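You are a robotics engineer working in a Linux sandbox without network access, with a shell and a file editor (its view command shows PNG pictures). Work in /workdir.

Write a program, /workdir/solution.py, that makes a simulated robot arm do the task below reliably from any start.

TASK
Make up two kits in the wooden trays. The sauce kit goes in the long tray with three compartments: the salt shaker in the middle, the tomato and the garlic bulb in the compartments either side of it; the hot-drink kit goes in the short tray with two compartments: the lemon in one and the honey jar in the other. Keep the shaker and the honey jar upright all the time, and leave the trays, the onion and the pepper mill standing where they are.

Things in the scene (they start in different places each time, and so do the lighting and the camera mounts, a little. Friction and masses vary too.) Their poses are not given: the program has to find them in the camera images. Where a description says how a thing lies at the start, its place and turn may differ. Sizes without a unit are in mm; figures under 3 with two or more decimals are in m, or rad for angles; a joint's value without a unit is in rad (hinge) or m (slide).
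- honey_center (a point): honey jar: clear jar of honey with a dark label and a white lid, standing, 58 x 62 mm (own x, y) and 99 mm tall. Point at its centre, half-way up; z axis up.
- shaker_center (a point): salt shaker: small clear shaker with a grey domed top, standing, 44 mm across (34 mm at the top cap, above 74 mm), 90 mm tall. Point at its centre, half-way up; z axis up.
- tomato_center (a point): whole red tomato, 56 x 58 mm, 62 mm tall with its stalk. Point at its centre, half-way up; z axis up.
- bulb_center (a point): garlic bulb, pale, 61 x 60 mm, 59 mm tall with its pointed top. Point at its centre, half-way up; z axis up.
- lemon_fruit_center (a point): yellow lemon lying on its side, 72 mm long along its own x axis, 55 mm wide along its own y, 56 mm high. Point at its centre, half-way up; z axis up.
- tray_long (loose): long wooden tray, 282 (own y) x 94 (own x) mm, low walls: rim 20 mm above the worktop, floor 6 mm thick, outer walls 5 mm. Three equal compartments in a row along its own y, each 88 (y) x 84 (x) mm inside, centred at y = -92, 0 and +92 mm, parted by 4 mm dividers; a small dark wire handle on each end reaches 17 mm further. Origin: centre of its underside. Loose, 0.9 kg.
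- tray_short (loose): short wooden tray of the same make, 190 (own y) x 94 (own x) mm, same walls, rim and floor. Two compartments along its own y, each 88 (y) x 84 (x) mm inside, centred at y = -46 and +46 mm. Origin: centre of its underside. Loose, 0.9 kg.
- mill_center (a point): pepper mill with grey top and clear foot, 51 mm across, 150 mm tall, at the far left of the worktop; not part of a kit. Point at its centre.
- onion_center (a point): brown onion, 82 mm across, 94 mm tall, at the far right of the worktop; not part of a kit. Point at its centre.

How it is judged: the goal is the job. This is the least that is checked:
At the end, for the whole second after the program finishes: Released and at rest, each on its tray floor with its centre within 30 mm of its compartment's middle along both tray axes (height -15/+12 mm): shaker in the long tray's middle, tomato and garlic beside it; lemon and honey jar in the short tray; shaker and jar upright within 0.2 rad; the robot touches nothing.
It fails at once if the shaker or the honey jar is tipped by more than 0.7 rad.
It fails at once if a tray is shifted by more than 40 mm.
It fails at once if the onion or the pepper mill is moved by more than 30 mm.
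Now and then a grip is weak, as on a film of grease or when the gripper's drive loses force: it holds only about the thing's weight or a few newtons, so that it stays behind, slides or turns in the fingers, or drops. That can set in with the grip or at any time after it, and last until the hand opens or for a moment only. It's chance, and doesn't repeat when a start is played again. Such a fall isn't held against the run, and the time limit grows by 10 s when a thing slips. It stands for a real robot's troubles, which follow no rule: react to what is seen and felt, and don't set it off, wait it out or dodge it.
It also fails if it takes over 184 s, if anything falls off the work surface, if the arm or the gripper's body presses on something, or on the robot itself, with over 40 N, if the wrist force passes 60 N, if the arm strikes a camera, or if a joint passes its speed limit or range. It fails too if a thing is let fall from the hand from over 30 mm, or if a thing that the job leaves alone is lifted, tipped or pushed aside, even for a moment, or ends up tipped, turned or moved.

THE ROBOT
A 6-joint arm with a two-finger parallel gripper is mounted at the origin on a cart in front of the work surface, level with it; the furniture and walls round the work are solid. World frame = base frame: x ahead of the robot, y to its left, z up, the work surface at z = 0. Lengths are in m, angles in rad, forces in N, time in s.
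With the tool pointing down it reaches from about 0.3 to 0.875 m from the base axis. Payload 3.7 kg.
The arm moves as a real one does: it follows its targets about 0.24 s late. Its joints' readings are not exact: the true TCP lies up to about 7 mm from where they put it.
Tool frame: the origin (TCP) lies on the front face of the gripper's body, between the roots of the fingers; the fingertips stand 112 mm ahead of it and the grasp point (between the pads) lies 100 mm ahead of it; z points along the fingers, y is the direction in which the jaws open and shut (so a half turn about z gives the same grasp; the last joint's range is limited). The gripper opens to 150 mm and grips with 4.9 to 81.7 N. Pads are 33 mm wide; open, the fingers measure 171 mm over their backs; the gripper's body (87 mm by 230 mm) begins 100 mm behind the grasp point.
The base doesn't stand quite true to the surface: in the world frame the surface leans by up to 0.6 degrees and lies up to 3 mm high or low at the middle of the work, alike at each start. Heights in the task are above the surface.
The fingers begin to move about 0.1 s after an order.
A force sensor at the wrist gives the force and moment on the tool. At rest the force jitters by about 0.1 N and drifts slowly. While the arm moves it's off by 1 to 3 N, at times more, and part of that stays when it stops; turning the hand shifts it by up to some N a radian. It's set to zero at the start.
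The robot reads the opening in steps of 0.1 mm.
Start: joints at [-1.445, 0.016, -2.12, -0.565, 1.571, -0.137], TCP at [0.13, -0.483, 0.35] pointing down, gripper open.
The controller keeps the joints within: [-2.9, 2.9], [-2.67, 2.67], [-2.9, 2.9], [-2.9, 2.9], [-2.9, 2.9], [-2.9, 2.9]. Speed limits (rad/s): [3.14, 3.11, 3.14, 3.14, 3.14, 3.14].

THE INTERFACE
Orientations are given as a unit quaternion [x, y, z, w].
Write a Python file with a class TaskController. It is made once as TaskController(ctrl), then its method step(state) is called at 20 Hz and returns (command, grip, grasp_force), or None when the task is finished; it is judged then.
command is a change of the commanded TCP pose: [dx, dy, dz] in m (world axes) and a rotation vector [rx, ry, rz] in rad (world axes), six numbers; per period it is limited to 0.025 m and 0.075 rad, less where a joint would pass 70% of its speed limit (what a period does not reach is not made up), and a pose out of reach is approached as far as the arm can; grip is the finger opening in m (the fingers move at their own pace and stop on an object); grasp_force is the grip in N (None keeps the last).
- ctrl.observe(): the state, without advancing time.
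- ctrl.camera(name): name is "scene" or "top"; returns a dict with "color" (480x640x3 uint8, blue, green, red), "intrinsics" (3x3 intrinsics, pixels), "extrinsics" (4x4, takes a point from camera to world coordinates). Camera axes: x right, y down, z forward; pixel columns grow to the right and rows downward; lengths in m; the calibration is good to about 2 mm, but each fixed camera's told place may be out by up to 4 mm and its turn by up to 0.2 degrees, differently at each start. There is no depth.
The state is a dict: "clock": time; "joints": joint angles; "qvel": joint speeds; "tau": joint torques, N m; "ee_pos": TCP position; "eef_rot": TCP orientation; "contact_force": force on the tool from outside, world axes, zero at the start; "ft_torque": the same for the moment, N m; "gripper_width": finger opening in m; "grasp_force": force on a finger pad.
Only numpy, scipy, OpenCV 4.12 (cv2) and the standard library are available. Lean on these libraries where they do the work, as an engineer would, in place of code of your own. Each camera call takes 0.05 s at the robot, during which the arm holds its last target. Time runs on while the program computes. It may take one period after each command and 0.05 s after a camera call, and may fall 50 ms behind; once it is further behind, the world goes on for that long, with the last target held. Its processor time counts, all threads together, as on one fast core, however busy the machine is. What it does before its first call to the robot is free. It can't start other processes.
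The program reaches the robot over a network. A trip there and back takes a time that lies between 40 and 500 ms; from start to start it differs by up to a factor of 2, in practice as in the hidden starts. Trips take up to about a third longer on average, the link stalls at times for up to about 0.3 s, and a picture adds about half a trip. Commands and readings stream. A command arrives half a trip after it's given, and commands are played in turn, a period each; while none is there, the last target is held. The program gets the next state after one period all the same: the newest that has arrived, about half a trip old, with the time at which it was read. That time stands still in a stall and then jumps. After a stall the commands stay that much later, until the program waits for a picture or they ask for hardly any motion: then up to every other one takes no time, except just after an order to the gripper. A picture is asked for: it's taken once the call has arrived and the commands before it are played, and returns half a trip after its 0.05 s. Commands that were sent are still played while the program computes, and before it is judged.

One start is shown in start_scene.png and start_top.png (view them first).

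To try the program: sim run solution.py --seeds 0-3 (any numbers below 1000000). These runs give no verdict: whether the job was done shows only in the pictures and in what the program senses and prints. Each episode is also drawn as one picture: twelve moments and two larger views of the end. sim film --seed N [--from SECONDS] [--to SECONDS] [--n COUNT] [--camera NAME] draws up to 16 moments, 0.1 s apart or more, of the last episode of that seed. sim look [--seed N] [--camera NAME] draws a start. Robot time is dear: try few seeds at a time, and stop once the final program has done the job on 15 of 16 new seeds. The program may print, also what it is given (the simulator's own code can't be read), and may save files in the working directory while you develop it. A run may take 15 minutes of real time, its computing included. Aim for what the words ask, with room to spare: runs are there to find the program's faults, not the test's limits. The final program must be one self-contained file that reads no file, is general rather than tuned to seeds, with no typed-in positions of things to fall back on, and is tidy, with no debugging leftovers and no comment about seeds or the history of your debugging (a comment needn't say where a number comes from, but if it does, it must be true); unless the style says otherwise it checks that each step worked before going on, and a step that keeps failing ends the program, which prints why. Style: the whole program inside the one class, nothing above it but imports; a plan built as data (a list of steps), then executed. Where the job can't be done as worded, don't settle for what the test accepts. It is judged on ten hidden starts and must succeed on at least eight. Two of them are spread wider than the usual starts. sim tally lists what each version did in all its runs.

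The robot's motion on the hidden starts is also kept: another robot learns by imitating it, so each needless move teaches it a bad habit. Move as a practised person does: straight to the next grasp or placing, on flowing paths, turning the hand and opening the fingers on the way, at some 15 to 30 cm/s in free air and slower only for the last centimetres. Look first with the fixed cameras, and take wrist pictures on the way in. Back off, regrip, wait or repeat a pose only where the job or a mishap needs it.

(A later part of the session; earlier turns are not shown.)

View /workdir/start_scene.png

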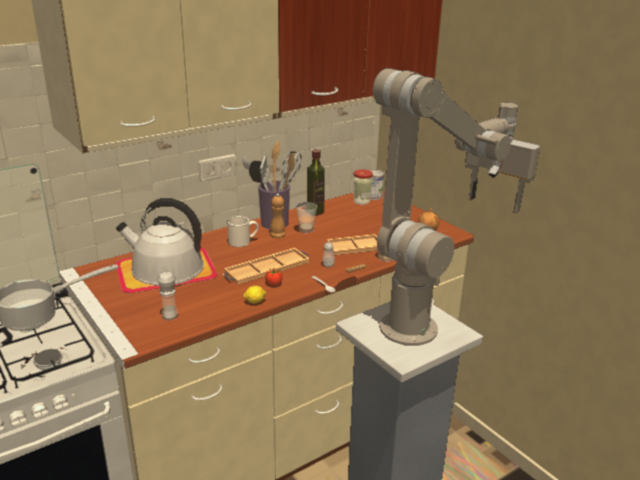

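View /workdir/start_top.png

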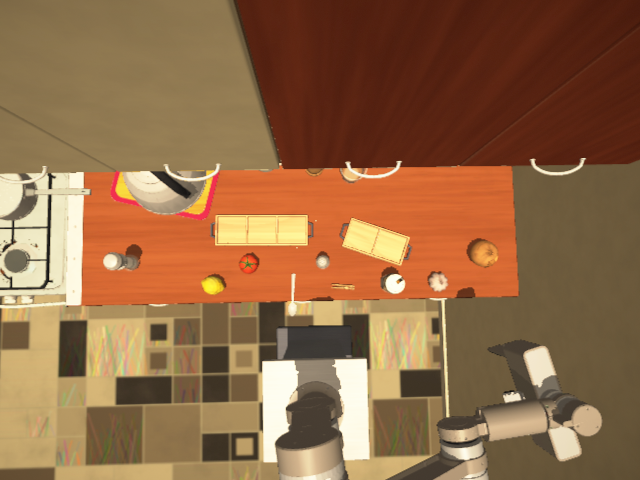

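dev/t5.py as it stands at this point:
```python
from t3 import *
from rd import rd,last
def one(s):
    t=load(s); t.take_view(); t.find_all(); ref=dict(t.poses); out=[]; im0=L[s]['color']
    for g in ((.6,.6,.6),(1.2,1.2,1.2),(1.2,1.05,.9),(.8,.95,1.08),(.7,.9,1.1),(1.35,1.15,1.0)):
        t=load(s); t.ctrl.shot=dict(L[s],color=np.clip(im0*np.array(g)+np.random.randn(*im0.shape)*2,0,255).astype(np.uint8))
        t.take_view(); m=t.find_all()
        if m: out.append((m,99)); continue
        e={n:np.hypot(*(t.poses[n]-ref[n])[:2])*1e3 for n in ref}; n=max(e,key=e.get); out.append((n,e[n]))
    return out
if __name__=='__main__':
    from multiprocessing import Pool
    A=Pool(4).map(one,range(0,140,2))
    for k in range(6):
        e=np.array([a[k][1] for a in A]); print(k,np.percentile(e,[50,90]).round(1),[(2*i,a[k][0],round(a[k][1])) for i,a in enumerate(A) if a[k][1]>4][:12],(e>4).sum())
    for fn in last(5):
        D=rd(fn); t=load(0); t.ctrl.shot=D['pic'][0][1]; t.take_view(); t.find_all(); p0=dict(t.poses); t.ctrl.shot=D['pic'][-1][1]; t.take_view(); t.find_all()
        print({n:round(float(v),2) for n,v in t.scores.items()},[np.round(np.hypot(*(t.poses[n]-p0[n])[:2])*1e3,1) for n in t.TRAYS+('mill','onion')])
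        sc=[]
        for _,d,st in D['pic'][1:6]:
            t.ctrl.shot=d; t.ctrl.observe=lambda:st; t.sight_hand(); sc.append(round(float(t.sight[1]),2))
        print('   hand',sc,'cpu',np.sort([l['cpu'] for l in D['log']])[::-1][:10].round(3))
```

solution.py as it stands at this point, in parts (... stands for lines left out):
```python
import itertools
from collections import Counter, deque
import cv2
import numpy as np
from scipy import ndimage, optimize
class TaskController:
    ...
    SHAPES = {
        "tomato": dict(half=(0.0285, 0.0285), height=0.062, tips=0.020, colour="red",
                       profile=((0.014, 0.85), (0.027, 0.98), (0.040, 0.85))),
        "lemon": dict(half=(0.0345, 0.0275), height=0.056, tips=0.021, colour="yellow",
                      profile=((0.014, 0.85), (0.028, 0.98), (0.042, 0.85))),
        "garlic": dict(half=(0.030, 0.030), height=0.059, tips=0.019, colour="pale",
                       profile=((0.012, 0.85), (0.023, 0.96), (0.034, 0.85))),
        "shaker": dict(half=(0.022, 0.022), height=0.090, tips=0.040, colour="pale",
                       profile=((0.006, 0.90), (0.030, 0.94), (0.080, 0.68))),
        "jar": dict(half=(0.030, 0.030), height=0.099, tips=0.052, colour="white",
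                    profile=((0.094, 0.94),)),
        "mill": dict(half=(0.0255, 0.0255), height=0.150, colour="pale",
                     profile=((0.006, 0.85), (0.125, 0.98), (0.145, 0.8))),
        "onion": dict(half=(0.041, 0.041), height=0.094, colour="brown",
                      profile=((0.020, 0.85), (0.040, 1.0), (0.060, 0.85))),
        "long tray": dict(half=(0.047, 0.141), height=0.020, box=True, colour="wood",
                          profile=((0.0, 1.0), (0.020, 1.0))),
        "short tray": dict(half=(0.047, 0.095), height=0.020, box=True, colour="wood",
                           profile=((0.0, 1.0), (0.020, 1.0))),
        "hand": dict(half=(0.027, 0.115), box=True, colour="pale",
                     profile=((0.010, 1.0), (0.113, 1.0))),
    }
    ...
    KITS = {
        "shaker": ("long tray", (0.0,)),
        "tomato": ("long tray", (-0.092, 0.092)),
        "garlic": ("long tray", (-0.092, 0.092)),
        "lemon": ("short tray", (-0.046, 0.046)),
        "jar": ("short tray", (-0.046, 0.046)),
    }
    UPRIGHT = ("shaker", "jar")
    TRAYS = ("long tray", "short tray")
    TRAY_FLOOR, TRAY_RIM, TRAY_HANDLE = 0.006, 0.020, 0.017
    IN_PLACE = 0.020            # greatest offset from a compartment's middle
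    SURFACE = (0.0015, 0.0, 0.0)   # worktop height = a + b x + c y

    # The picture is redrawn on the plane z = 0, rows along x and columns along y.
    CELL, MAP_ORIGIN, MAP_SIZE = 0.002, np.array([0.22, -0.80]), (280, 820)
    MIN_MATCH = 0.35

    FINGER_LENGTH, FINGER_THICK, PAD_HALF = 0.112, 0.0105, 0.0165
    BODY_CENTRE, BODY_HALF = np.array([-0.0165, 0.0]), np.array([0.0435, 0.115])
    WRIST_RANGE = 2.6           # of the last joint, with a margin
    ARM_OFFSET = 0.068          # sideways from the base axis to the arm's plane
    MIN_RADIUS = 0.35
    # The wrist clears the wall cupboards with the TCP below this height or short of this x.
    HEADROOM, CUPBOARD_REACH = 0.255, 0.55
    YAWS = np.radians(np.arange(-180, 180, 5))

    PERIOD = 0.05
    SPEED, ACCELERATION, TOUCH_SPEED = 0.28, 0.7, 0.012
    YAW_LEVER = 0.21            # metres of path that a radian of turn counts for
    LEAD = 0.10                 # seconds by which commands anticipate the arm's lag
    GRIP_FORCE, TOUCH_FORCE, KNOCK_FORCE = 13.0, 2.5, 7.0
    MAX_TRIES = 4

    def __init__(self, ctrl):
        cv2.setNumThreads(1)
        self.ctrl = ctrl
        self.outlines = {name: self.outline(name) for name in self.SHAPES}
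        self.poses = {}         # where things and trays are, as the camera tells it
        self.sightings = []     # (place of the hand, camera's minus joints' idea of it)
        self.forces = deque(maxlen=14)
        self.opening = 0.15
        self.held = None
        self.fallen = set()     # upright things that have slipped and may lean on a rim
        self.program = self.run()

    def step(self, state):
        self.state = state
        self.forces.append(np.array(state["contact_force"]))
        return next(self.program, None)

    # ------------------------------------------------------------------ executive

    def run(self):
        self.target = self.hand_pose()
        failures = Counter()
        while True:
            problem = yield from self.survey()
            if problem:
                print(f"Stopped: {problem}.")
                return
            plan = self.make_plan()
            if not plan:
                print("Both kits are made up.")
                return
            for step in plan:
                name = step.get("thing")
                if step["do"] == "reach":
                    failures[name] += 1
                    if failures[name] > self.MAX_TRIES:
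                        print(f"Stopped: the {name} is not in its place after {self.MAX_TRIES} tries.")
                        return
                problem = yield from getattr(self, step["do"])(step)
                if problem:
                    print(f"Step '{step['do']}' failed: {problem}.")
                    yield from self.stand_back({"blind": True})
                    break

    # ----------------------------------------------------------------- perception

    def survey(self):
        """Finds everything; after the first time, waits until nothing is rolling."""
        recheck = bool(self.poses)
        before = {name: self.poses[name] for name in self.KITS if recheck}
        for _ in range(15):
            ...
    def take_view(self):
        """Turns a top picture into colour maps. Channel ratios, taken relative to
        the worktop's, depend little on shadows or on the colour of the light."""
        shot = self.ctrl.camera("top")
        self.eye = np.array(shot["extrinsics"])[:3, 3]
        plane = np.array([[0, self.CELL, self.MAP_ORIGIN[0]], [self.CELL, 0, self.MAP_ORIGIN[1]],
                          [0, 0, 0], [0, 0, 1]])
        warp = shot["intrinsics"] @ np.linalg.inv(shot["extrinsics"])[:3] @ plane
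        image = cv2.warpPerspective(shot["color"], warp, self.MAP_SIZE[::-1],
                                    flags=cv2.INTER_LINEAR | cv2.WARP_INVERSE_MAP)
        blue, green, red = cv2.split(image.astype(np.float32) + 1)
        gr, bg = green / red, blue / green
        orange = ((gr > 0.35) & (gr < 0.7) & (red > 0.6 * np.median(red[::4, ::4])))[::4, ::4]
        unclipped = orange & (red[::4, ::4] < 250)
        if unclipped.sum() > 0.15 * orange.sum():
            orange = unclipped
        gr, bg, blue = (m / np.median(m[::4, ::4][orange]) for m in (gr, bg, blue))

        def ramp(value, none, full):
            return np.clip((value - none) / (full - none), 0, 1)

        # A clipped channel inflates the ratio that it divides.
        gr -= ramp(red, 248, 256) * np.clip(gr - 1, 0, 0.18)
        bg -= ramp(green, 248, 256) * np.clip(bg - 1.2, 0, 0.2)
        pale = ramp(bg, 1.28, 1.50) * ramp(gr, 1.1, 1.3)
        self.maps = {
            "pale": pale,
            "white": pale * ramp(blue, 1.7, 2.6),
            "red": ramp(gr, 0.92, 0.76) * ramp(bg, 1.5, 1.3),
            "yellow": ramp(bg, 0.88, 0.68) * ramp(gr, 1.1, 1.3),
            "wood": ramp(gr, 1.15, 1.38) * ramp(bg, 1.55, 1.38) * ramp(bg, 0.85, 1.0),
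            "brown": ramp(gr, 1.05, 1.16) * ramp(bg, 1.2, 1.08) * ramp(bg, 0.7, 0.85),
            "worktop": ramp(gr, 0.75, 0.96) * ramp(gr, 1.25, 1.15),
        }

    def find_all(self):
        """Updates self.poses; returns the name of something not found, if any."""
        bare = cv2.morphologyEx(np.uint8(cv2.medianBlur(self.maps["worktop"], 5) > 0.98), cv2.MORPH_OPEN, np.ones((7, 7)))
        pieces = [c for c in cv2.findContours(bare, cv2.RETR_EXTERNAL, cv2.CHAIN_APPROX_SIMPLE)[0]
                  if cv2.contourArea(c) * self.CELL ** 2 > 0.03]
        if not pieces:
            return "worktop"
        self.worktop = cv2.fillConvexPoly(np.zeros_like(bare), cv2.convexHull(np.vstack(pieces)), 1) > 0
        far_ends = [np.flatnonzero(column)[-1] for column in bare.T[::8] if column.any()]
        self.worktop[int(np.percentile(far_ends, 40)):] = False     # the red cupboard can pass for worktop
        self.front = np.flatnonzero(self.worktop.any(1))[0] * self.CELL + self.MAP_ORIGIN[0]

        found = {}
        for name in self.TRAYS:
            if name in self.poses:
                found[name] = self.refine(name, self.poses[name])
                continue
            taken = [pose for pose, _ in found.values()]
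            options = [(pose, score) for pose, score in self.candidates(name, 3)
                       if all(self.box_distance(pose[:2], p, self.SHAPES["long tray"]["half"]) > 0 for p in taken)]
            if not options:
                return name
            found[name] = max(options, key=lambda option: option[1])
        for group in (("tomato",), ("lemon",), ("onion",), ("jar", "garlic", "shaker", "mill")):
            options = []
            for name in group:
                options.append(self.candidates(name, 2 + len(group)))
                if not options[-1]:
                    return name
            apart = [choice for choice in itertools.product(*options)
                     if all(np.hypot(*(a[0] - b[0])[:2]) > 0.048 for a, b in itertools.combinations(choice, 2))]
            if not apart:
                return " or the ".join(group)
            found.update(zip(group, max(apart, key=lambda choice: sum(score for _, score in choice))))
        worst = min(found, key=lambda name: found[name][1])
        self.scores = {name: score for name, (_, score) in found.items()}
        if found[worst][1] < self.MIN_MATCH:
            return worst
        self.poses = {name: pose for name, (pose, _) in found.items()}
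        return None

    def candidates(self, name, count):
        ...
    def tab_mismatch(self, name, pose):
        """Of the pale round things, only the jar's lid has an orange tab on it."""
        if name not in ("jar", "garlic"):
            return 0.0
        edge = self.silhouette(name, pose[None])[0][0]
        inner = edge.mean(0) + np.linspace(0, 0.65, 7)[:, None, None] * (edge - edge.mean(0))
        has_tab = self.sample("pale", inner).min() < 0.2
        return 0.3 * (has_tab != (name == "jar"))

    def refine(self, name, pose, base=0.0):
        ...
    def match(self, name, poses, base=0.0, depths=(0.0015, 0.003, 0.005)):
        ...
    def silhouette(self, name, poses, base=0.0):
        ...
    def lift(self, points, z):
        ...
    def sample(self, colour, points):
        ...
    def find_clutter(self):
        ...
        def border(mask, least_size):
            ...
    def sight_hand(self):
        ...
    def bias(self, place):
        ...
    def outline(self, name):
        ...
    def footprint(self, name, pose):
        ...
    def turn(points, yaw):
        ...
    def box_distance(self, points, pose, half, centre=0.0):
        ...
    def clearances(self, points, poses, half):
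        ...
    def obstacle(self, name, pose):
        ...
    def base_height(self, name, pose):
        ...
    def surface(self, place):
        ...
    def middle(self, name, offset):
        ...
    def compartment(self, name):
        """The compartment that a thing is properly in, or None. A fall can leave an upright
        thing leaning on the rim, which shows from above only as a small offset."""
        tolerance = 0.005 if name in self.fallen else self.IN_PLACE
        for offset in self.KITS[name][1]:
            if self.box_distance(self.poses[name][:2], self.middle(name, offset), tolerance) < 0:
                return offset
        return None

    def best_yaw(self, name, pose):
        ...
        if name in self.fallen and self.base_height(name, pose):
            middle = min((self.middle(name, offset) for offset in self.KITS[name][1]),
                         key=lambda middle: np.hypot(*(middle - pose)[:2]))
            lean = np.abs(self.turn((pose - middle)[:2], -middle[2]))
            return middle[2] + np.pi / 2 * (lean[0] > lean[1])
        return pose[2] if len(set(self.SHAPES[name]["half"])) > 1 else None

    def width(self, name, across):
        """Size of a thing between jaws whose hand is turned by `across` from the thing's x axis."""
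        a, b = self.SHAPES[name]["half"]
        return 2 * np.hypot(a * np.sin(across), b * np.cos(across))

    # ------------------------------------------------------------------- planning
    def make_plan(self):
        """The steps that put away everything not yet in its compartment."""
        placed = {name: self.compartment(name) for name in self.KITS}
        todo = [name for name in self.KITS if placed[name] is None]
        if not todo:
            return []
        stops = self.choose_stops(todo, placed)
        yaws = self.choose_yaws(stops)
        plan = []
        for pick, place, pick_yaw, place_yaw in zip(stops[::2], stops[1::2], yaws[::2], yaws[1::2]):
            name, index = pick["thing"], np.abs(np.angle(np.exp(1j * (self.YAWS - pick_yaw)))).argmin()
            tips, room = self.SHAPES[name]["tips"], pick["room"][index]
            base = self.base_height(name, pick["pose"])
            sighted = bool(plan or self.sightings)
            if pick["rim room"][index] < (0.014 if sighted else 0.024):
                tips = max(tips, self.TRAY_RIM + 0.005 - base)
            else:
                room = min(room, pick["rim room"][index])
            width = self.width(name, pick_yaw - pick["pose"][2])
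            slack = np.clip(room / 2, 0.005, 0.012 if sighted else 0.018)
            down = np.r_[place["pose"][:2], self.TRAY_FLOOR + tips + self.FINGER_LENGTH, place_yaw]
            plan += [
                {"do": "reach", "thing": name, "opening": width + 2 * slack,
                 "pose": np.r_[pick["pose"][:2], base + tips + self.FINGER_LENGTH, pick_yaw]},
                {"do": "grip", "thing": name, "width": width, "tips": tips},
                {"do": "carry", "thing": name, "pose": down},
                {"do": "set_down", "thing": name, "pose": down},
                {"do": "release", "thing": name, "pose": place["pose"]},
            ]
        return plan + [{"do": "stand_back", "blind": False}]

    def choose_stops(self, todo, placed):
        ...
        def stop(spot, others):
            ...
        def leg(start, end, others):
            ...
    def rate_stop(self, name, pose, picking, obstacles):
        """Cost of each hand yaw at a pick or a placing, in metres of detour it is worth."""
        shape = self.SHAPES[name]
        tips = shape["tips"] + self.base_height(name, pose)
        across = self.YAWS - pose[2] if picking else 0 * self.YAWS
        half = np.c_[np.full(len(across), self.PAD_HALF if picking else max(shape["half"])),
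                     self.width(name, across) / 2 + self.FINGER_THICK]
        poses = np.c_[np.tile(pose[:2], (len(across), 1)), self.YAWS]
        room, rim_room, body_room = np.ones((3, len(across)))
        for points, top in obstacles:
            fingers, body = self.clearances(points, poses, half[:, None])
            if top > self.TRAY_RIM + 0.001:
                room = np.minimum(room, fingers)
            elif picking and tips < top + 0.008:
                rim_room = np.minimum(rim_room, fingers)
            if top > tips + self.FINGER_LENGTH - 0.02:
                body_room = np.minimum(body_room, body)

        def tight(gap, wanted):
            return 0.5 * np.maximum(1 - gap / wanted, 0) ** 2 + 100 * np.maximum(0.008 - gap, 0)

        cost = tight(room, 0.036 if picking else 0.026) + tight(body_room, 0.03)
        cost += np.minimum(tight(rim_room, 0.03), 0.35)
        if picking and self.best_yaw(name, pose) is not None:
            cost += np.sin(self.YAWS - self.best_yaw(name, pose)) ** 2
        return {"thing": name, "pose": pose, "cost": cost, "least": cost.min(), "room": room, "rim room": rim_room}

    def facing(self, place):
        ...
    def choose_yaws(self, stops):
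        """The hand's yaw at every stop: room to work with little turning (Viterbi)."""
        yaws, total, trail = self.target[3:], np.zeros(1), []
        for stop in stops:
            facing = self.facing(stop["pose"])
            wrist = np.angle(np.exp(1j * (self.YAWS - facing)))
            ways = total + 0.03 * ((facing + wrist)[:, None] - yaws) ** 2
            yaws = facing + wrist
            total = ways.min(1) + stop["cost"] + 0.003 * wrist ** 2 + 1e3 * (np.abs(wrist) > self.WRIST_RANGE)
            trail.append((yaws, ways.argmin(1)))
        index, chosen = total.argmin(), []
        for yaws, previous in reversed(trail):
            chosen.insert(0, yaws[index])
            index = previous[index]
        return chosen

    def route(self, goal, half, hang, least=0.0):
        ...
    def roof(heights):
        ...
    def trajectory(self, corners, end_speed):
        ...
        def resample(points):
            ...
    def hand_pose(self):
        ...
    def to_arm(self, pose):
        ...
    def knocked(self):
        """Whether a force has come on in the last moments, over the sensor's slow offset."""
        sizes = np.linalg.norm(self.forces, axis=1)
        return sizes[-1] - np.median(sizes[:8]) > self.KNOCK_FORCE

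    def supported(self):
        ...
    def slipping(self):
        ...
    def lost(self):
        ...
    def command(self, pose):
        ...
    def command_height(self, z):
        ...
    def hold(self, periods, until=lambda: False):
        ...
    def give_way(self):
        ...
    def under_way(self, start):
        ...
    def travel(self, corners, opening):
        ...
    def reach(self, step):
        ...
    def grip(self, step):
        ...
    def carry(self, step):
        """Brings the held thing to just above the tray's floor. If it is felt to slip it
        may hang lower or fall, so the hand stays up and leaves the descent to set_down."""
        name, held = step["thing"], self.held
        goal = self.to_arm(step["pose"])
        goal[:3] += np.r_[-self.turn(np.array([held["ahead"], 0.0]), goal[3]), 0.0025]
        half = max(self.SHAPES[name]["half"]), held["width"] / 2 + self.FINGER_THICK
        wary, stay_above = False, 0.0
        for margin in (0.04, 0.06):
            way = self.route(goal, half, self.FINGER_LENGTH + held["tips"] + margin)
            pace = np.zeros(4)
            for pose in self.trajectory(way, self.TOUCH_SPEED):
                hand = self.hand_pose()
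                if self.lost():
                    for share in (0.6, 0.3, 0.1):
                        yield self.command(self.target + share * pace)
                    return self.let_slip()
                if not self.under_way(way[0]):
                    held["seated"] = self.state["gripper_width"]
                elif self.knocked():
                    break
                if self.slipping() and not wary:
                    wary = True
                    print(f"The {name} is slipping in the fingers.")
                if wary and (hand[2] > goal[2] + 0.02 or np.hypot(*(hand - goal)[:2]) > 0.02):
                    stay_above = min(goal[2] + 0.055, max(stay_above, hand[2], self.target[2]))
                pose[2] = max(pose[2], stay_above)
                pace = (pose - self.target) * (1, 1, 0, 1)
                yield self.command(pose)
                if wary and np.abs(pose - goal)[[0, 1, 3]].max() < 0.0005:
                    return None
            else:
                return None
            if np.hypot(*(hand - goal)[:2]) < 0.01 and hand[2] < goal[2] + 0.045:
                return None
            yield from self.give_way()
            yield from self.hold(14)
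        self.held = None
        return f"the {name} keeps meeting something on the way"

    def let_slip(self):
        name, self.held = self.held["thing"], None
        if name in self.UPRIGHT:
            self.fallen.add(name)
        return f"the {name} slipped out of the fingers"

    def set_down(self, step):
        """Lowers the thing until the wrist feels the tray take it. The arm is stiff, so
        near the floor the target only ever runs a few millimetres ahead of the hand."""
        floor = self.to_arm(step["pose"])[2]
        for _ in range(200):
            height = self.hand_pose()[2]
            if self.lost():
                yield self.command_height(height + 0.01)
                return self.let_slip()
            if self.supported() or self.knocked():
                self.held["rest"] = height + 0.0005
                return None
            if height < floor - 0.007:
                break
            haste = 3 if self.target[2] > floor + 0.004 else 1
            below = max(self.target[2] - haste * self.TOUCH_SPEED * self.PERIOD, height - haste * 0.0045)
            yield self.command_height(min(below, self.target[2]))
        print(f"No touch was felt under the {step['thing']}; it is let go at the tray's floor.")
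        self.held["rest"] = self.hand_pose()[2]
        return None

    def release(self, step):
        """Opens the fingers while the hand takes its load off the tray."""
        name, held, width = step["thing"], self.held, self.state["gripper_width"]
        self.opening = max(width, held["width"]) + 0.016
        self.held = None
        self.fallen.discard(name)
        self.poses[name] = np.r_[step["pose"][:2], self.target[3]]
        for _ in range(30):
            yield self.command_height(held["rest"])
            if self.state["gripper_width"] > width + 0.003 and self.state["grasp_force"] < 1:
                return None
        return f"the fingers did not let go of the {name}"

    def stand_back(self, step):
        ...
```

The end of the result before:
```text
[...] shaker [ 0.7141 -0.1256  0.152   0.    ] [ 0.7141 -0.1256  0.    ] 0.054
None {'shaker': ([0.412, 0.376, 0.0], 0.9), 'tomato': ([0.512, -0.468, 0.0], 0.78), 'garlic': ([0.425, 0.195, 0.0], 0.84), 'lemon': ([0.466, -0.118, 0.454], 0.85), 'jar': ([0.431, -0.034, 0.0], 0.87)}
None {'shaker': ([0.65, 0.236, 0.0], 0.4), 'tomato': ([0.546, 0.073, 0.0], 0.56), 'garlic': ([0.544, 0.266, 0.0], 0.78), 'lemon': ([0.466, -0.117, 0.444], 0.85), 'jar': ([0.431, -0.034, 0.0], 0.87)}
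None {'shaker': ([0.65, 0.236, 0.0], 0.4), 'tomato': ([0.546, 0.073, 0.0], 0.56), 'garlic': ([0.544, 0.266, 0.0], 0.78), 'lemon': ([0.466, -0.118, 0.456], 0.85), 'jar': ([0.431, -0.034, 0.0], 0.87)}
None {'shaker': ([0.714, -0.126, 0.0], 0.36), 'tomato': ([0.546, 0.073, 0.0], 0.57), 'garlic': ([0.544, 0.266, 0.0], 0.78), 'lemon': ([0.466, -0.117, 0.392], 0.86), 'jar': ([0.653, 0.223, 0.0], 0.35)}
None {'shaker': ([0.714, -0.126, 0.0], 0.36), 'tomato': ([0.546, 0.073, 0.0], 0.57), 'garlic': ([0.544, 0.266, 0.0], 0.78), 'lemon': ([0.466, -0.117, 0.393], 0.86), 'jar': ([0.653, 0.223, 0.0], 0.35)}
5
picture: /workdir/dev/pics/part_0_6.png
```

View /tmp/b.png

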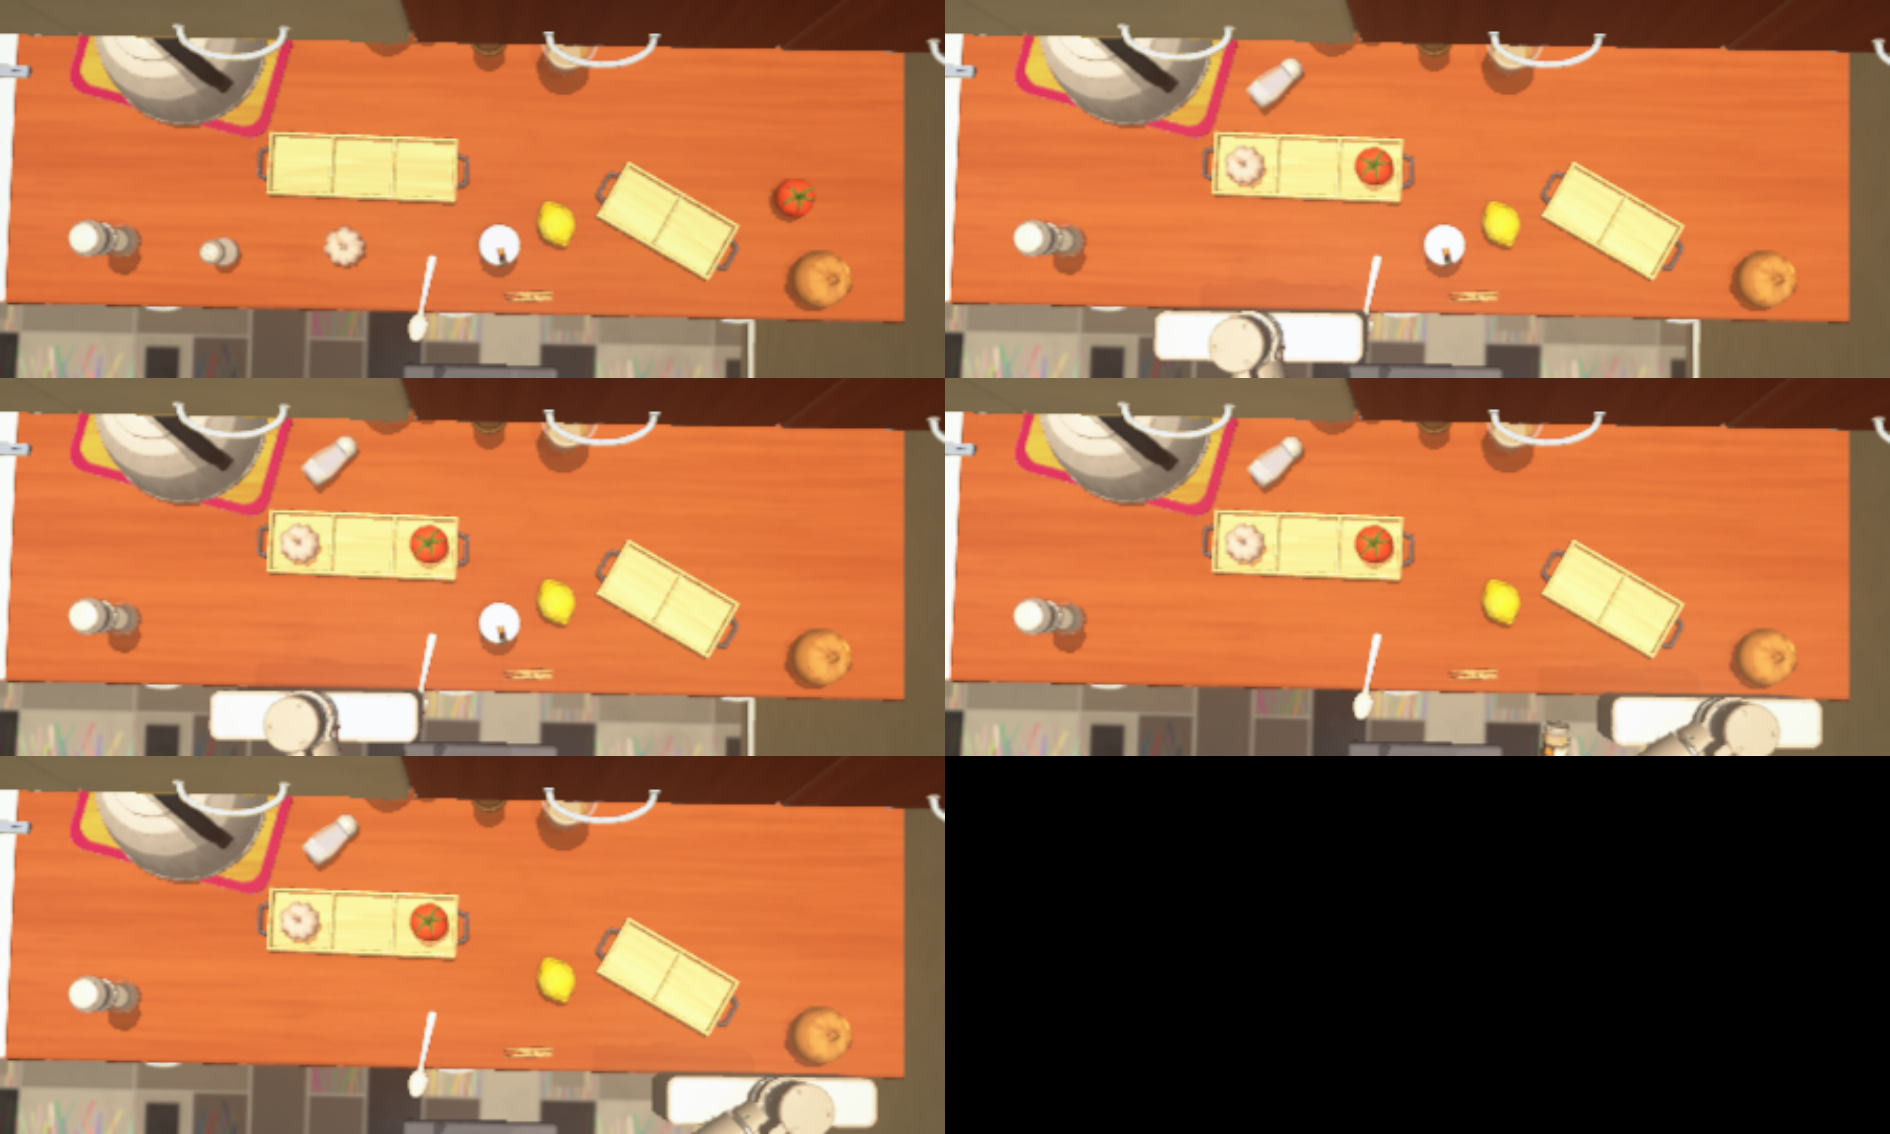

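```bash
cd /workdir; rm -rf dev/pics; python3 - <<'E'
s=open('solution.py').read()
def R(a,b):
    global s
    assert s.count(a)==1,(a,s.count(a)); s=s.replace(a,b)
# no re-seating
R('''        if name in self.UPRIGHT:
            self.fallen.add(name)
''','')
R("        self.fallen.discard(name)\n","")
R("        self.fallen = set()     # upright things that have slipped and may lean on a rim\n","")
a=s.index('        """The compartment that a thing is properly in'); b=s.index("    def width(self")
s=s[:a]+'''        """The compartment that a thing is properly in, or None."""
        for offset in self.KITS[name][1]:
            if self.box_distance(self.poses[name][:2], self.middle(name, offset), self.IN_PLACE) < 0:
                return offset
        return None

'''+s[b:]
R('''        if picking and self.best_yaw(name, pose) is not None:
            cost += np.sin(self.YAWS - self.best_yaw(name, pose)) ** 2
''','''        if shape["half"][0] > shape["half"][1]:     # the jaws should close across a long thing
            cost += np.sin(across) ** 2
''')
# matches
R("    MIN_MATCH = 0.35\n","    MIN_MATCH, MIN_UPRIGHT_MATCH = 0.38, 0.55      # a toppled thing still half matches\n")
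R('''        worst = min(found, key=lambda name: found[name][1])
        self.scores = {name: score for name, (_, score) in found.items()}
        if found[worst][1] < self.MIN_MATCH:
            return worst
''','''        self.scores = {name: score for name, (_, score) in found.items()}
        for name, (_, score) in found.items():
            if score < (self.MIN_UPRIGHT_MATCH if name in self.UPRIGHT else self.MIN_MATCH):
                return name
''')
R('''        return 0.3 * (has_tab != (name == "jar"))''','''        return 0.3 * (not has_tab) if name == "jar" else 0.1 * has_tab''')
R("np.clip(bg - 1.2, 0, 0.2)","np.clip(bg - 1.2, 0, 0.12)")
R('''        yaws = self.choose_yaws(stops)
''','''        for stop in stops:
            if stop["least"] > self.NO_ROOM:
                return [{"do": "give_up", "why": f"there is no room for the hand to move the {stop['thing']}"}]
        yaws = self.choose_yaws(stops)
''')
R("    MAX_TRIES = 4\n","    MAX_TRIES = 4\n    NO_ROOM = 3.5               # cost of a stop at which the hand would surely strike something\n")
a=s.index("    def run(self):"); b=s.index("    # ----------------------------------------------------------------- perception")
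s=s[:a]+'''    def run(self):
        self.target = self.hand_pose()
        tries = Counter()
        while True:
            problem = yield from self.survey()
            plan = [{"do": "finish", "why": f"Stopped: {problem}."}] if problem else self.make_plan()
            for step in plan:
                if step["do"] == "finish":
                    print(step["why"])
                    return
                if step["do"] == "reach":
                    tries[step["thing"]] += 1
                    if tries[step["thing"]] > self.MAX_TRIES:
                        print(f"Stopped: the {step['thing']} is not in its place after {self.MAX_TRIES} tries.")
                        return
                problem = yield from getattr(self, step["do"])(step)
                if problem:
                    print(f"Step '{step['do']}' failed: {problem}.")
                    if self.held:
                        print(f"Stopped, with the {self.held['thing']} still in the hand.")
                        return
                    yield from self.stand_back({"blind": True})
                    break

'''+s[b:]
R('''[{"do": "give_up", "why": f"there is no room for the hand to move the {stop['thing']}"}]''','''[{"do": "finish", "why": f"Stopped: there is no room to move the {stop['thing']}."}]''')
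R('''        if not todo:
            return []
''','''        if not todo:
            return [{"do": "finish", "why": "Both kits are made up."}]
''')
R('''        self.held = None
        return f"the {name} keeps meeting''','''        return f"the {name} keeps meeting''')
# forces
R('''        """Whether a force has come on in the last moments, over the sensor's slow offset."""
        sizes = np.linalg.norm(self.forces, axis=1)
''','''        """Whether a force other than a load's weight has come on, over the sensor's slow offset."""
        sizes = np.linalg.norm(np.maximum(self.forces, (-np.inf, -np.inf, 0)), axis=1)
''')
R("if self.supported() or self.knocked():","if self.knocked() or height < floor + 0.008 and self.supported():")
open('solution.py','w').write(s)
E
cd dev; sed -i 's/(1.2,1.2,1.2)/(1.1,1.1,1.1)/' t5.py; python3 t3.py | tail -6; python3 t5.py 2>&1 | head -6; python3 mock.py | head -8; cd ..; sed -n 440,800p solution.py
```

```text
['long tray', 'short tray', 'tomato', 'lemon', 'onion', 'jar', 'garlic', 'shaker', 'mill']
[[0.8297 0.8485 0.6443 0.7614 0.6314 0.7419 0.7122 0.7282 0.7081]
 [0.8564 0.864  0.6979 0.8116 0.7166 0.7937 0.7929 0.7659 0.7655]
 [0.9167 0.9132 0.7922 0.8613 0.8209 0.8607 0.852  0.8897 0.819 ]]
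[102  77 130  71  20  23  71 108  33]
time [0.2352 0.1162] [0.2991 0.186 ]
0 [0.5 1. ] [] 0
1 [0.4 1. ] [] 0
2 [0.3 0.7] [] 0
3 [0.4 0.7] [] 0
4 [0.5 1. ] [(60, 'onion', 99)] 1
5 [0.4 1. ] [(22, 'long tray', 19), (114, 'short tray', 99)] 2
seed time ok finger body tall carry_h q6 rmin zback xmax cpu
[[  0.    25.5    1.     4.2    9.1    7.6   59.83   0.47   0.35   0.     0.51   2.63]
 [  6.95  26.45   1.     7.3   20.43  21.77  59.95   0.65   0.35   0.     0.53   8.12]
 [ 69.5   28.8    1.    13.94  30.55  34.58 104.11   1.29   0.37   0.19   0.55  16.48]
 [132.05  31.8    1.    19.86  39.61  67.35 144.32   2.19   0.43   0.24   0.58  19.79]
 [139.    32.9    1.    22.28  47.63  94.79 144.68   2.52   0.46   0.26   0.62  35.88]]
[[ 91.    29.9    1.     4.2   32.61  64.12 144.38   1.44   0.35   0.     0.54  16.87]
 [  4.    29.75   1.     4.52  27.63  49.28  60.     0.85   0.36   0.22   0.56  18.08]

        def stop(spot, others):
            name, pose = spot[0], spots[spot]
            near = frozenset(other for other in others if np.hypot(*(spots[other] - pose)[:2]) < 0.13)
            if (spot, near) not in cache:
                cache[spot, near] = self.rate_stop(name, pose, spot[1] is None, fixed + [obstacles[o] for o in near])
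            return cache[spot, near]

        def leg(start, end, others):
            a, b = spots[start][:2], spots[end][:2]
            if (start, end) not in cache:
                line = np.linspace(a, b, 30)
                cache[start, end] = np.hypot(*(b - a)), {
                    spot: top for spot, (_, top) in obstacles.items()
                    if np.linalg.norm(line - spots[spot][:2], axis=1).min() < 0.075}
            length, crossed = cache[start, end]
            return length + 2.5 * sum(top for spot, top in crossed.items() if spot in others)

        best = (np.inf, None)
        for offsets in itertools.product(*(self.KITS[name][1] for name in todo)):
            goal = {**placed, **dict(zip(todo, offsets))}
            if len({(self.KITS[name][0], offset) for name, offset in goal.items()}) < len(goal):
                continue
            for order in itertools.permutations(todo):
                standing = {(name, None) for name in self.KITS}
                here, cost, stops = self.target[:2], 0.0, []
                for name in order:
                    start, end = (name, None), (name, goal[name])
                    standing.remove(start)
                    stops += [stop(start, standing), stop(end, standing)]
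                    cost += np.hypot(*(spots[start][:2] - here)) + leg(start, end, standing)
                    cost += stops[-2]["least"] * (1 if len(stops) > 2 else 2) + stops[-1]["least"]
                    here = spots[end][:2]
                    standing.add(end)
                    if cost > best[0]:
                        break
                else:
                    best = (cost, stops)
        return best[1]

    def rate_stop(self, name, pose, picking, obstacles):
        """Cost of each hand yaw at a pick or a placing, in metres of detour it is worth."""
        shape = self.SHAPES[name]
        tips = shape["tips"] + self.base_height(name, pose)
        across = self.YAWS - pose[2] if picking else 0 * self.YAWS
        half = np.c_[np.full(len(across), self.PAD_HALF if picking else max(shape["half"])),
                     self.width(name, across) / 2 + self.FINGER_THICK]
        poses = np.c_[np.tile(pose[:2], (len(across), 1)), self.YAWS]
        room, rim_room, body_room = np.ones((3, len(across)))
        for points, top in obstacles:
            fingers, body = self.clearances(points, poses, half[:, None])
            if top > self.TRAY_RIM + 0.001:
                room = np.minimum(room, fingers)
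            elif picking and tips < top + 0.008:
                rim_room = np.minimum(rim_room, fingers)
            if top > tips + self.FINGER_LENGTH - 0.02:
                body_room = np.minimum(body_room, body)

        def tight(gap, wanted):
            return 0.5 * np.maximum(1 - gap / wanted, 0) ** 2 + 100 * np.maximum(0.008 - gap, 0)

        cost = tight(room, 0.036 if picking else 0.026) + tight(body_room, 0.03)
        cost += np.minimum(tight(rim_room, 0.03), 0.35)
        if shape["half"][0] > shape["half"][1]:     # the jaws should close across a long thing
            cost += np.sin(across) ** 2
        return {"thing": name, "pose": pose, "cost": cost, "least": cost.min(), "room": room, "rim room": rim_room}

    def facing(self, place):
        """The hand yaw at which the last joint is at the middle of its range."""
        return np.arctan2(place[1], place[0]) - np.arcsin(self.ARM_OFFSET / np.hypot(place[0], place[1]))

    def choose_yaws(self, stops):
        """The hand's yaw at every stop: room to work with little turning (Viterbi)."""
        yaws, total, trail = self.target[3:], np.zeros(1), []
        for stop in stops:
            facing = self.facing(stop["pose"])
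            wrist = np.angle(np.exp(1j * (self.YAWS - facing)))
            ways = total + 0.03 * ((facing + wrist)[:, None] - yaws) ** 2
            yaws = facing + wrist
            total = ways.min(1) + stop["cost"] + 0.003 * wrist ** 2 + 1e3 * (np.abs(wrist) > self.WRIST_RANGE)
            trail.append((yaws, ways.argmin(1)))
        index, chosen = total.argmin(), []
        for yaws, previous in reversed(trail):
            chosen.insert(0, yaws[index])
            index = previous[index]
        return chosen

    def route(self, goal, half, hang, least=0.0):
        """Corner points of a way from the present target to a goal: up, across and
        down. It keeps `hang` between the TCP and whatever passes under a box round
        the fingers, and bows sideways where that is better than climbing."""
        start, shift = self.target, self.bias(goal)
        holding = self.held and self.held["thing"]
        obstacles = [self.obstacle(name, pose) for name, pose in self.poses.items()
                     if name != holding and name not in self.TRAYS]
        along = np.linspace(0, 1, 31)[:, None]
        sideways = self.turn(goal[:2] - start[:2], np.pi / 2) / max(np.hypot(*(goal - start)[:2]), 0.15)
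        best = (np.inf, None)
        for bow in (0.0, 0.04, -0.04, 0.08, -0.08, 0.12, -0.12):
            way = start + along * (goal - start)
            way[:, :2] += bow * np.sin(np.pi * along) * sideways
            way[1:-1, :2] *= np.maximum(self.MIN_RADIUS / np.linalg.norm(way[1:-1, :2], axis=1, keepdims=True), 1)
            need = np.full(len(way), max(least, self.TRAY_RIM + hang))
            need[[0, -1]] = np.maximum(need[[0, -1]], way[[0, -1], 2])
            for points, top in obstacles:
                for gap, below in zip(self.clearances(points - shift, way, half), (hang, 0.025)):
                    margin = min([0.018] + [end - 0.003 for end in gap[[0, -1]] if end > 0.008])
                    need = np.where(gap < margin, np.maximum(need, top + below), need)
            way[:, 2] = self.roof(need)
            gap = np.minimum(*self.clearances(self.walls - shift, way, half))
            trouble = max(min(0.025, gap[0], gap[-1]) - gap.min(), 0)
            trouble += np.max(way[:, 2] - self.HEADROOM, where=way[:, 0] > self.CUPBOARD_REACH, initial=0)
            way = np.vstack([start, way, goal])
            cost = np.linalg.norm(np.diff(way[:, :3], axis=0), axis=1).sum() + abs(bow) / 4 + 100 * trouble
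            if holding:     # what may be dropped is carried low and away from the edge
                cost += 2 * need.max() + 20 * max(min(start[0], goal[0], self.front + 0.07) - way[:, 0].min(), 0)
            if cost < best[0]:
                best = (cost, way)
            if not bow and not trouble and need[1:-1].max() <= need[[0, -1]].max():
                break
        return best[1]

    @staticmethod
    def roof(heights):
        """The lowest concave curve over evenly spaced heights."""
        slopes = optimize.isotonic_regression(np.diff(heights), increasing=False).x
        return heights[0] + np.r_[0, np.cumsum(slopes)]

    def trajectory(self, corners, end_speed):
        """Rounds the corners and times the way: one hand pose per period."""
        scale = np.array([1, 1, 1, self.YAW_LEVER])

        def resample(points):
            arc = np.r_[0, np.cumsum(np.linalg.norm(np.diff(points, axis=0), axis=1) + 1e-9)]
            even = np.linspace(0, arc[-1], int(arc[-1] / 0.002) + 3)
            return np.stack([np.interp(even, arc, column) for column in points.T], 1), even

        points, _ = resample(corners * scale)
        padded = np.pad(points, ((40, 40), (0, 0)), mode="reflect", reflect_type="odd")
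        points, arc = resample(ndimage.gaussian_filter1d(padded, 10, axis=0)[40:-40])
        bend = np.linalg.norm(np.gradient(np.gradient(points, arc, axis=0), arc, axis=0), axis=1)
        limit = np.minimum(np.sqrt(1.0 / (bend + 1e-6)), np.minimum(self.SPEED, 0.04 + 4 * (arc[-1] - arc))) ** 2
        limit[[0, -1]] = 0, end_speed ** 2
        gain = 2 * self.ACCELERATION * arc
        limit = np.minimum.accumulate(limit - gain) + gain
        speed = np.sqrt(np.maximum(np.minimum.accumulate((limit + gain)[::-1])[::-1] - gain, 1e-8))
        times = np.r_[0, np.cumsum(2 * np.diff(arc) / (speed[1:] + speed[:-1]))]
        ticks = np.linspace(0, times[-1], int(times[-1] / self.PERIOD) + 2)
        poses = np.stack([np.interp(ticks, times, column) for column in points.T], 1) / scale
        lead = self.LEAD / self.PERIOD * np.gradient(poses, axis=0)
        lead[-1] *= end_speed > 0
        return (poses + lead)[1:]

    # --------------------------------------------------------- sensing and moving

    def hand_pose(self):
        x, y = self.state["eef_rot"][:2]
        place = np.array(self.state["ee_pos"])
        facing = self.facing(place)
        return np.r_[place, facing + np.angle(np.exp(1j * (2 * np.arctan2(y, x) - facing)))]

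    def to_arm(self, pose):
        """A hand pose given by the camera and above the worktop, in the arm's terms."""
        return pose + np.r_[-self.bias(pose), self.surface(pose), 0]

    def knocked(self):
        """Whether a force other than a load's weight has come on, over the sensor's slow offset."""
        sizes = np.linalg.norm(np.maximum(self.forces, (-np.inf, -np.inf, 0)), axis=1)
        return sizes[-1] - np.median(sizes[:8]) > self.KNOCK_FORCE

    def supported(self):
        """Whether something has begun to bear the hand up."""
        upward = np.array(self.forces)[:, 2]
        return upward[-1] - np.median(upward[:8]) > self.TOUCH_FORCE

    def slipping(self):
        return (self.state["grasp_force"] < 0.8 * self.GRIP_FORCE
                or self.state["gripper_width"] < self.held["seated"] - 0.003)

    def lost(self):
        return self.state["gripper_width"] < 0.6 * self.held["width"]

    def command(self, pose):
        change = pose - self.target
        change /= max(1, np.linalg.norm(change[:3]) / 0.024, abs(change[3]) / 0.07)
        self.target = self.target + change
        return np.r_[change[:3], 0, 0, change[3]], self.opening, self.GRIP_FORCE

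    def command_height(self, z):
        return self.command(np.r_[self.target[:2], z, self.target[3]])

    def hold(self, periods, until=lambda: False):
        """Keeps still until a condition holds; returns whether it came to."""
        for _ in range(periods):
            if until():
                return True
            yield self.command(self.target)
        return until()

    def give_way(self):
        """Brings the target, which runs ahead, back to where the hand met something."""
        stopped = self.hand_pose()
        while np.abs(self.target - stopped).max() > 1e-6:
            yield self.command(stopped)

    def under_way(self, start):
        """Whether the hand has left a stop, and with it the loads of gripping or placing."""
        return np.linalg.norm((self.hand_pose() - start)[:3]) > 0.005

    def travel(self, corners, opening):
        """Moves the empty hand, setting the fingers once it is clear of its last stop.
        Returns whether it got through without a knock."""
        for pose in self.trajectory(corners, 0.0):
            if self.under_way(corners[0]) and self.knocked():
                yield from self.give_way()
                yield from self.hold(14)
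                return False
            if pose[2] > corners[1, 2] - 0.003 or np.hypot(*(pose - corners[0])[:2]) > 0.04:
                self.opening = opening
            yield self.command(pose)
        return True

    # ---------------------------------------------------------------------- steps

    def reach(self, step):
        goal = self.to_arm(step["pose"])
        half = self.PAD_HALF, max(step["opening"], min(self.opening, 0.1)) / 2 + self.FINGER_THICK
        if (yield from self.travel(self.route(goal, half, self.FINGER_LENGTH + 0.03), step["opening"])):
            if not (yield from self.hold(2, self.knocked)):
                return None
            yield from self.give_way()
        return f"the hand met something on its way to the {step['thing']}"

    def grip(self, step):
        """Closes the fingers, sighting the hand meanwhile. A hold that feels weak is taken again."""
        name, wide = step["thing"], self.opening
        for _ in range(2):
            self.opening = 0.0
            blocked = yield from self.hold(4, lambda: self.knocked() and self.state["gripper_width"] > wide - 0.002)
            if blocked:
                yield from self.give_way()
            else:
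                self.sight_hand()
                firm = yield from self.hold(16, lambda: self.state["grasp_force"] > 0.9 * self.GRIP_FORCE)
                hand, width = self.hand_pose(), self.state["gripper_width"]
                blocked = np.linalg.norm((hand - self.target)[:3]) > 0.008 or abs(width - step["width"]) > 0.015
                if firm and not blocked:
                    ahead = self.turn(self.poses[name][:2] - hand[:2] - self.bias(hand), -hand[3])[0]
                    self.held = {"thing": name, "width": width, "seated": width, "tips": step["tips"], "ahead": ahead}
                    return None
            self.opening = wide
            yield from self.hold(5)
            yield from self.hold(20, lambda: self.state["gripper_width"] > wide - 0.006)
            if blocked:
                return f"the fingers did not close round the {name}"
        return f"no firm hold on the {name}"

    def carry(self, step):
        """Brings the held thing to just above the tray's floor. If it is felt to slip it
        may hang lower or fall, so the hand stays up and leaves the descent to set_down."""
        name, held = step["thing"], self.held
        goal = self.to_arm(step["pose"])
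        goal[:3] += np.r_[-self.turn(np.array([held["ahead"], 0.0]), goal[3]), 0.0025]
        half = max(self.SHAPES[name]["half"]), held["width"] / 2 + self.FINGER_THICK
        wary, stay_above = False, 0.0
        for margin in (0.04, 0.06):
            way = self.route(goal, half, self.FINGER_LENGTH + held["tips"] + margin)
            pace = np.zeros(4)
            for pose in self.trajectory(way, self.TOUCH_SPEED):
                hand = self.hand_pose()
                if self.lost():
                    for share in (0.6, 0.3, 0.1):
                        yield self.command(self.target + share * pace)
                    return self.let_slip()
                if not self.under_way(way[0]):
                    held["seated"] = self.state["gripper_width"]
                elif self.knocked():
                    break
                if self.slipping() and not wary:
                    wary = True
                    print(f"The {name} is slipping in the fingers.")
                if wary and (hand[2] > goal[2] + 0.02 or np.hypot(*(hand - goal)[:2]) > 0.02):
                    stay_above = min(goal[2] + 0.055, max(stay_above, hand[2], self.target[2]))
                pose[2] = max(pose[2], stay_above)
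                pace = (pose - self.target) * (1, 1, 0, 1)
                yield self.command(pose)
                if wary and np.abs(pose - goal)[[0, 1, 3]].max() < 0.0005:
                    return None
            else:
                return None
            if np.hypot(*(hand - goal)[:2]) < 0.01 and hand[2] < goal[2] + 0.045:
                return None
            yield from self.give_way()
            yield from self.hold(14)
        return f"the {name} keeps meeting something on the way"

    def let_slip(self):
        name, self.held = self.held["thing"], None
        return f"the {name} slipped out of the fingers"

    def set_down(self, step):
        """Lowers the thing until the wrist feels the tray take it. The arm is stiff, so
        near the floor the target only ever runs a few millimetres ahead of the hand."""
        floor = self.to_arm(step["pose"])[2]
        for _ in range(200):
            height = self.hand_pose()[2]
            if self.lost():
                yield self.command_height(height + 0.01)
                return self.let_slip()
            if self.knocked() or height < floor + 0.008 and self.supported():
                self.held["rest"] = height + 0.0005
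                return None
            if height < floor - 0.007:
                break
            haste = 3 if self.target[2] > floor + 0.004 else 1
            below = max(self.target[2] - haste * self.TOUCH_SPEED * self.PERIOD, height - haste * 0.0045)
            yield self.command_height(min(below, self.target[2]))
        print(f"No touch was felt under the {step['thing']}; it is let go at the tray's floor.")
        self.held["rest"] = self.hand_pose()[2]
        return None

    def release(self, step):
        """Opens the fingers while the hand takes its load off the tray."""
        name, held, width = step["thing"], self.held, self.state["gripper_width"]
        self.opening = max(width, held["width"]) + 0.016
        self.held = None
        self.poses[name] = np.r_[step["pose"][:2], self.target[3]]
        for _ in range(30):
            yield self.command_height(held["rest"])
            if self.state["gripper_width"] > width + 0.003 and self.state["grasp_force"] < 1:
                return None
        return f"the fingers did not let go of the {name}"

    def stand_back(self, step):
        """Takes the hand up and back over the worktop's front edge, out of the camera's
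        view. When blind, it does not trust the things to be where they were."""
        x = self.front - 0.01
        side = np.sqrt(max(self.MIN_RADIUS ** 2 - x ** 2, 0))
        y = np.copysign(max(abs(self.target[1]), side), self.target[1])
        facing = self.facing((x, y))
        yaws = [yaw for yaw in (-np.pi, 0.0, np.pi) if abs(yaw - facing) < self.WRIST_RANGE]
        goal = np.array([x, y, self.HEADROOM, min(yaws, key=lambda yaw: abs(yaw - self.target[3]))])
        half = self.PAD_HALF, self.state["gripper_width"] / 2 + self.FINGER_THICK
        way = self.route(goal, half, self.FINGER_LENGTH + 0.03, least=0.25 if step["blind"] else 0.0)
        through = yield from self.travel(way, self.opening)
        yield from self.hold(3)
        return None if through else "the hand met something on its way back"
```

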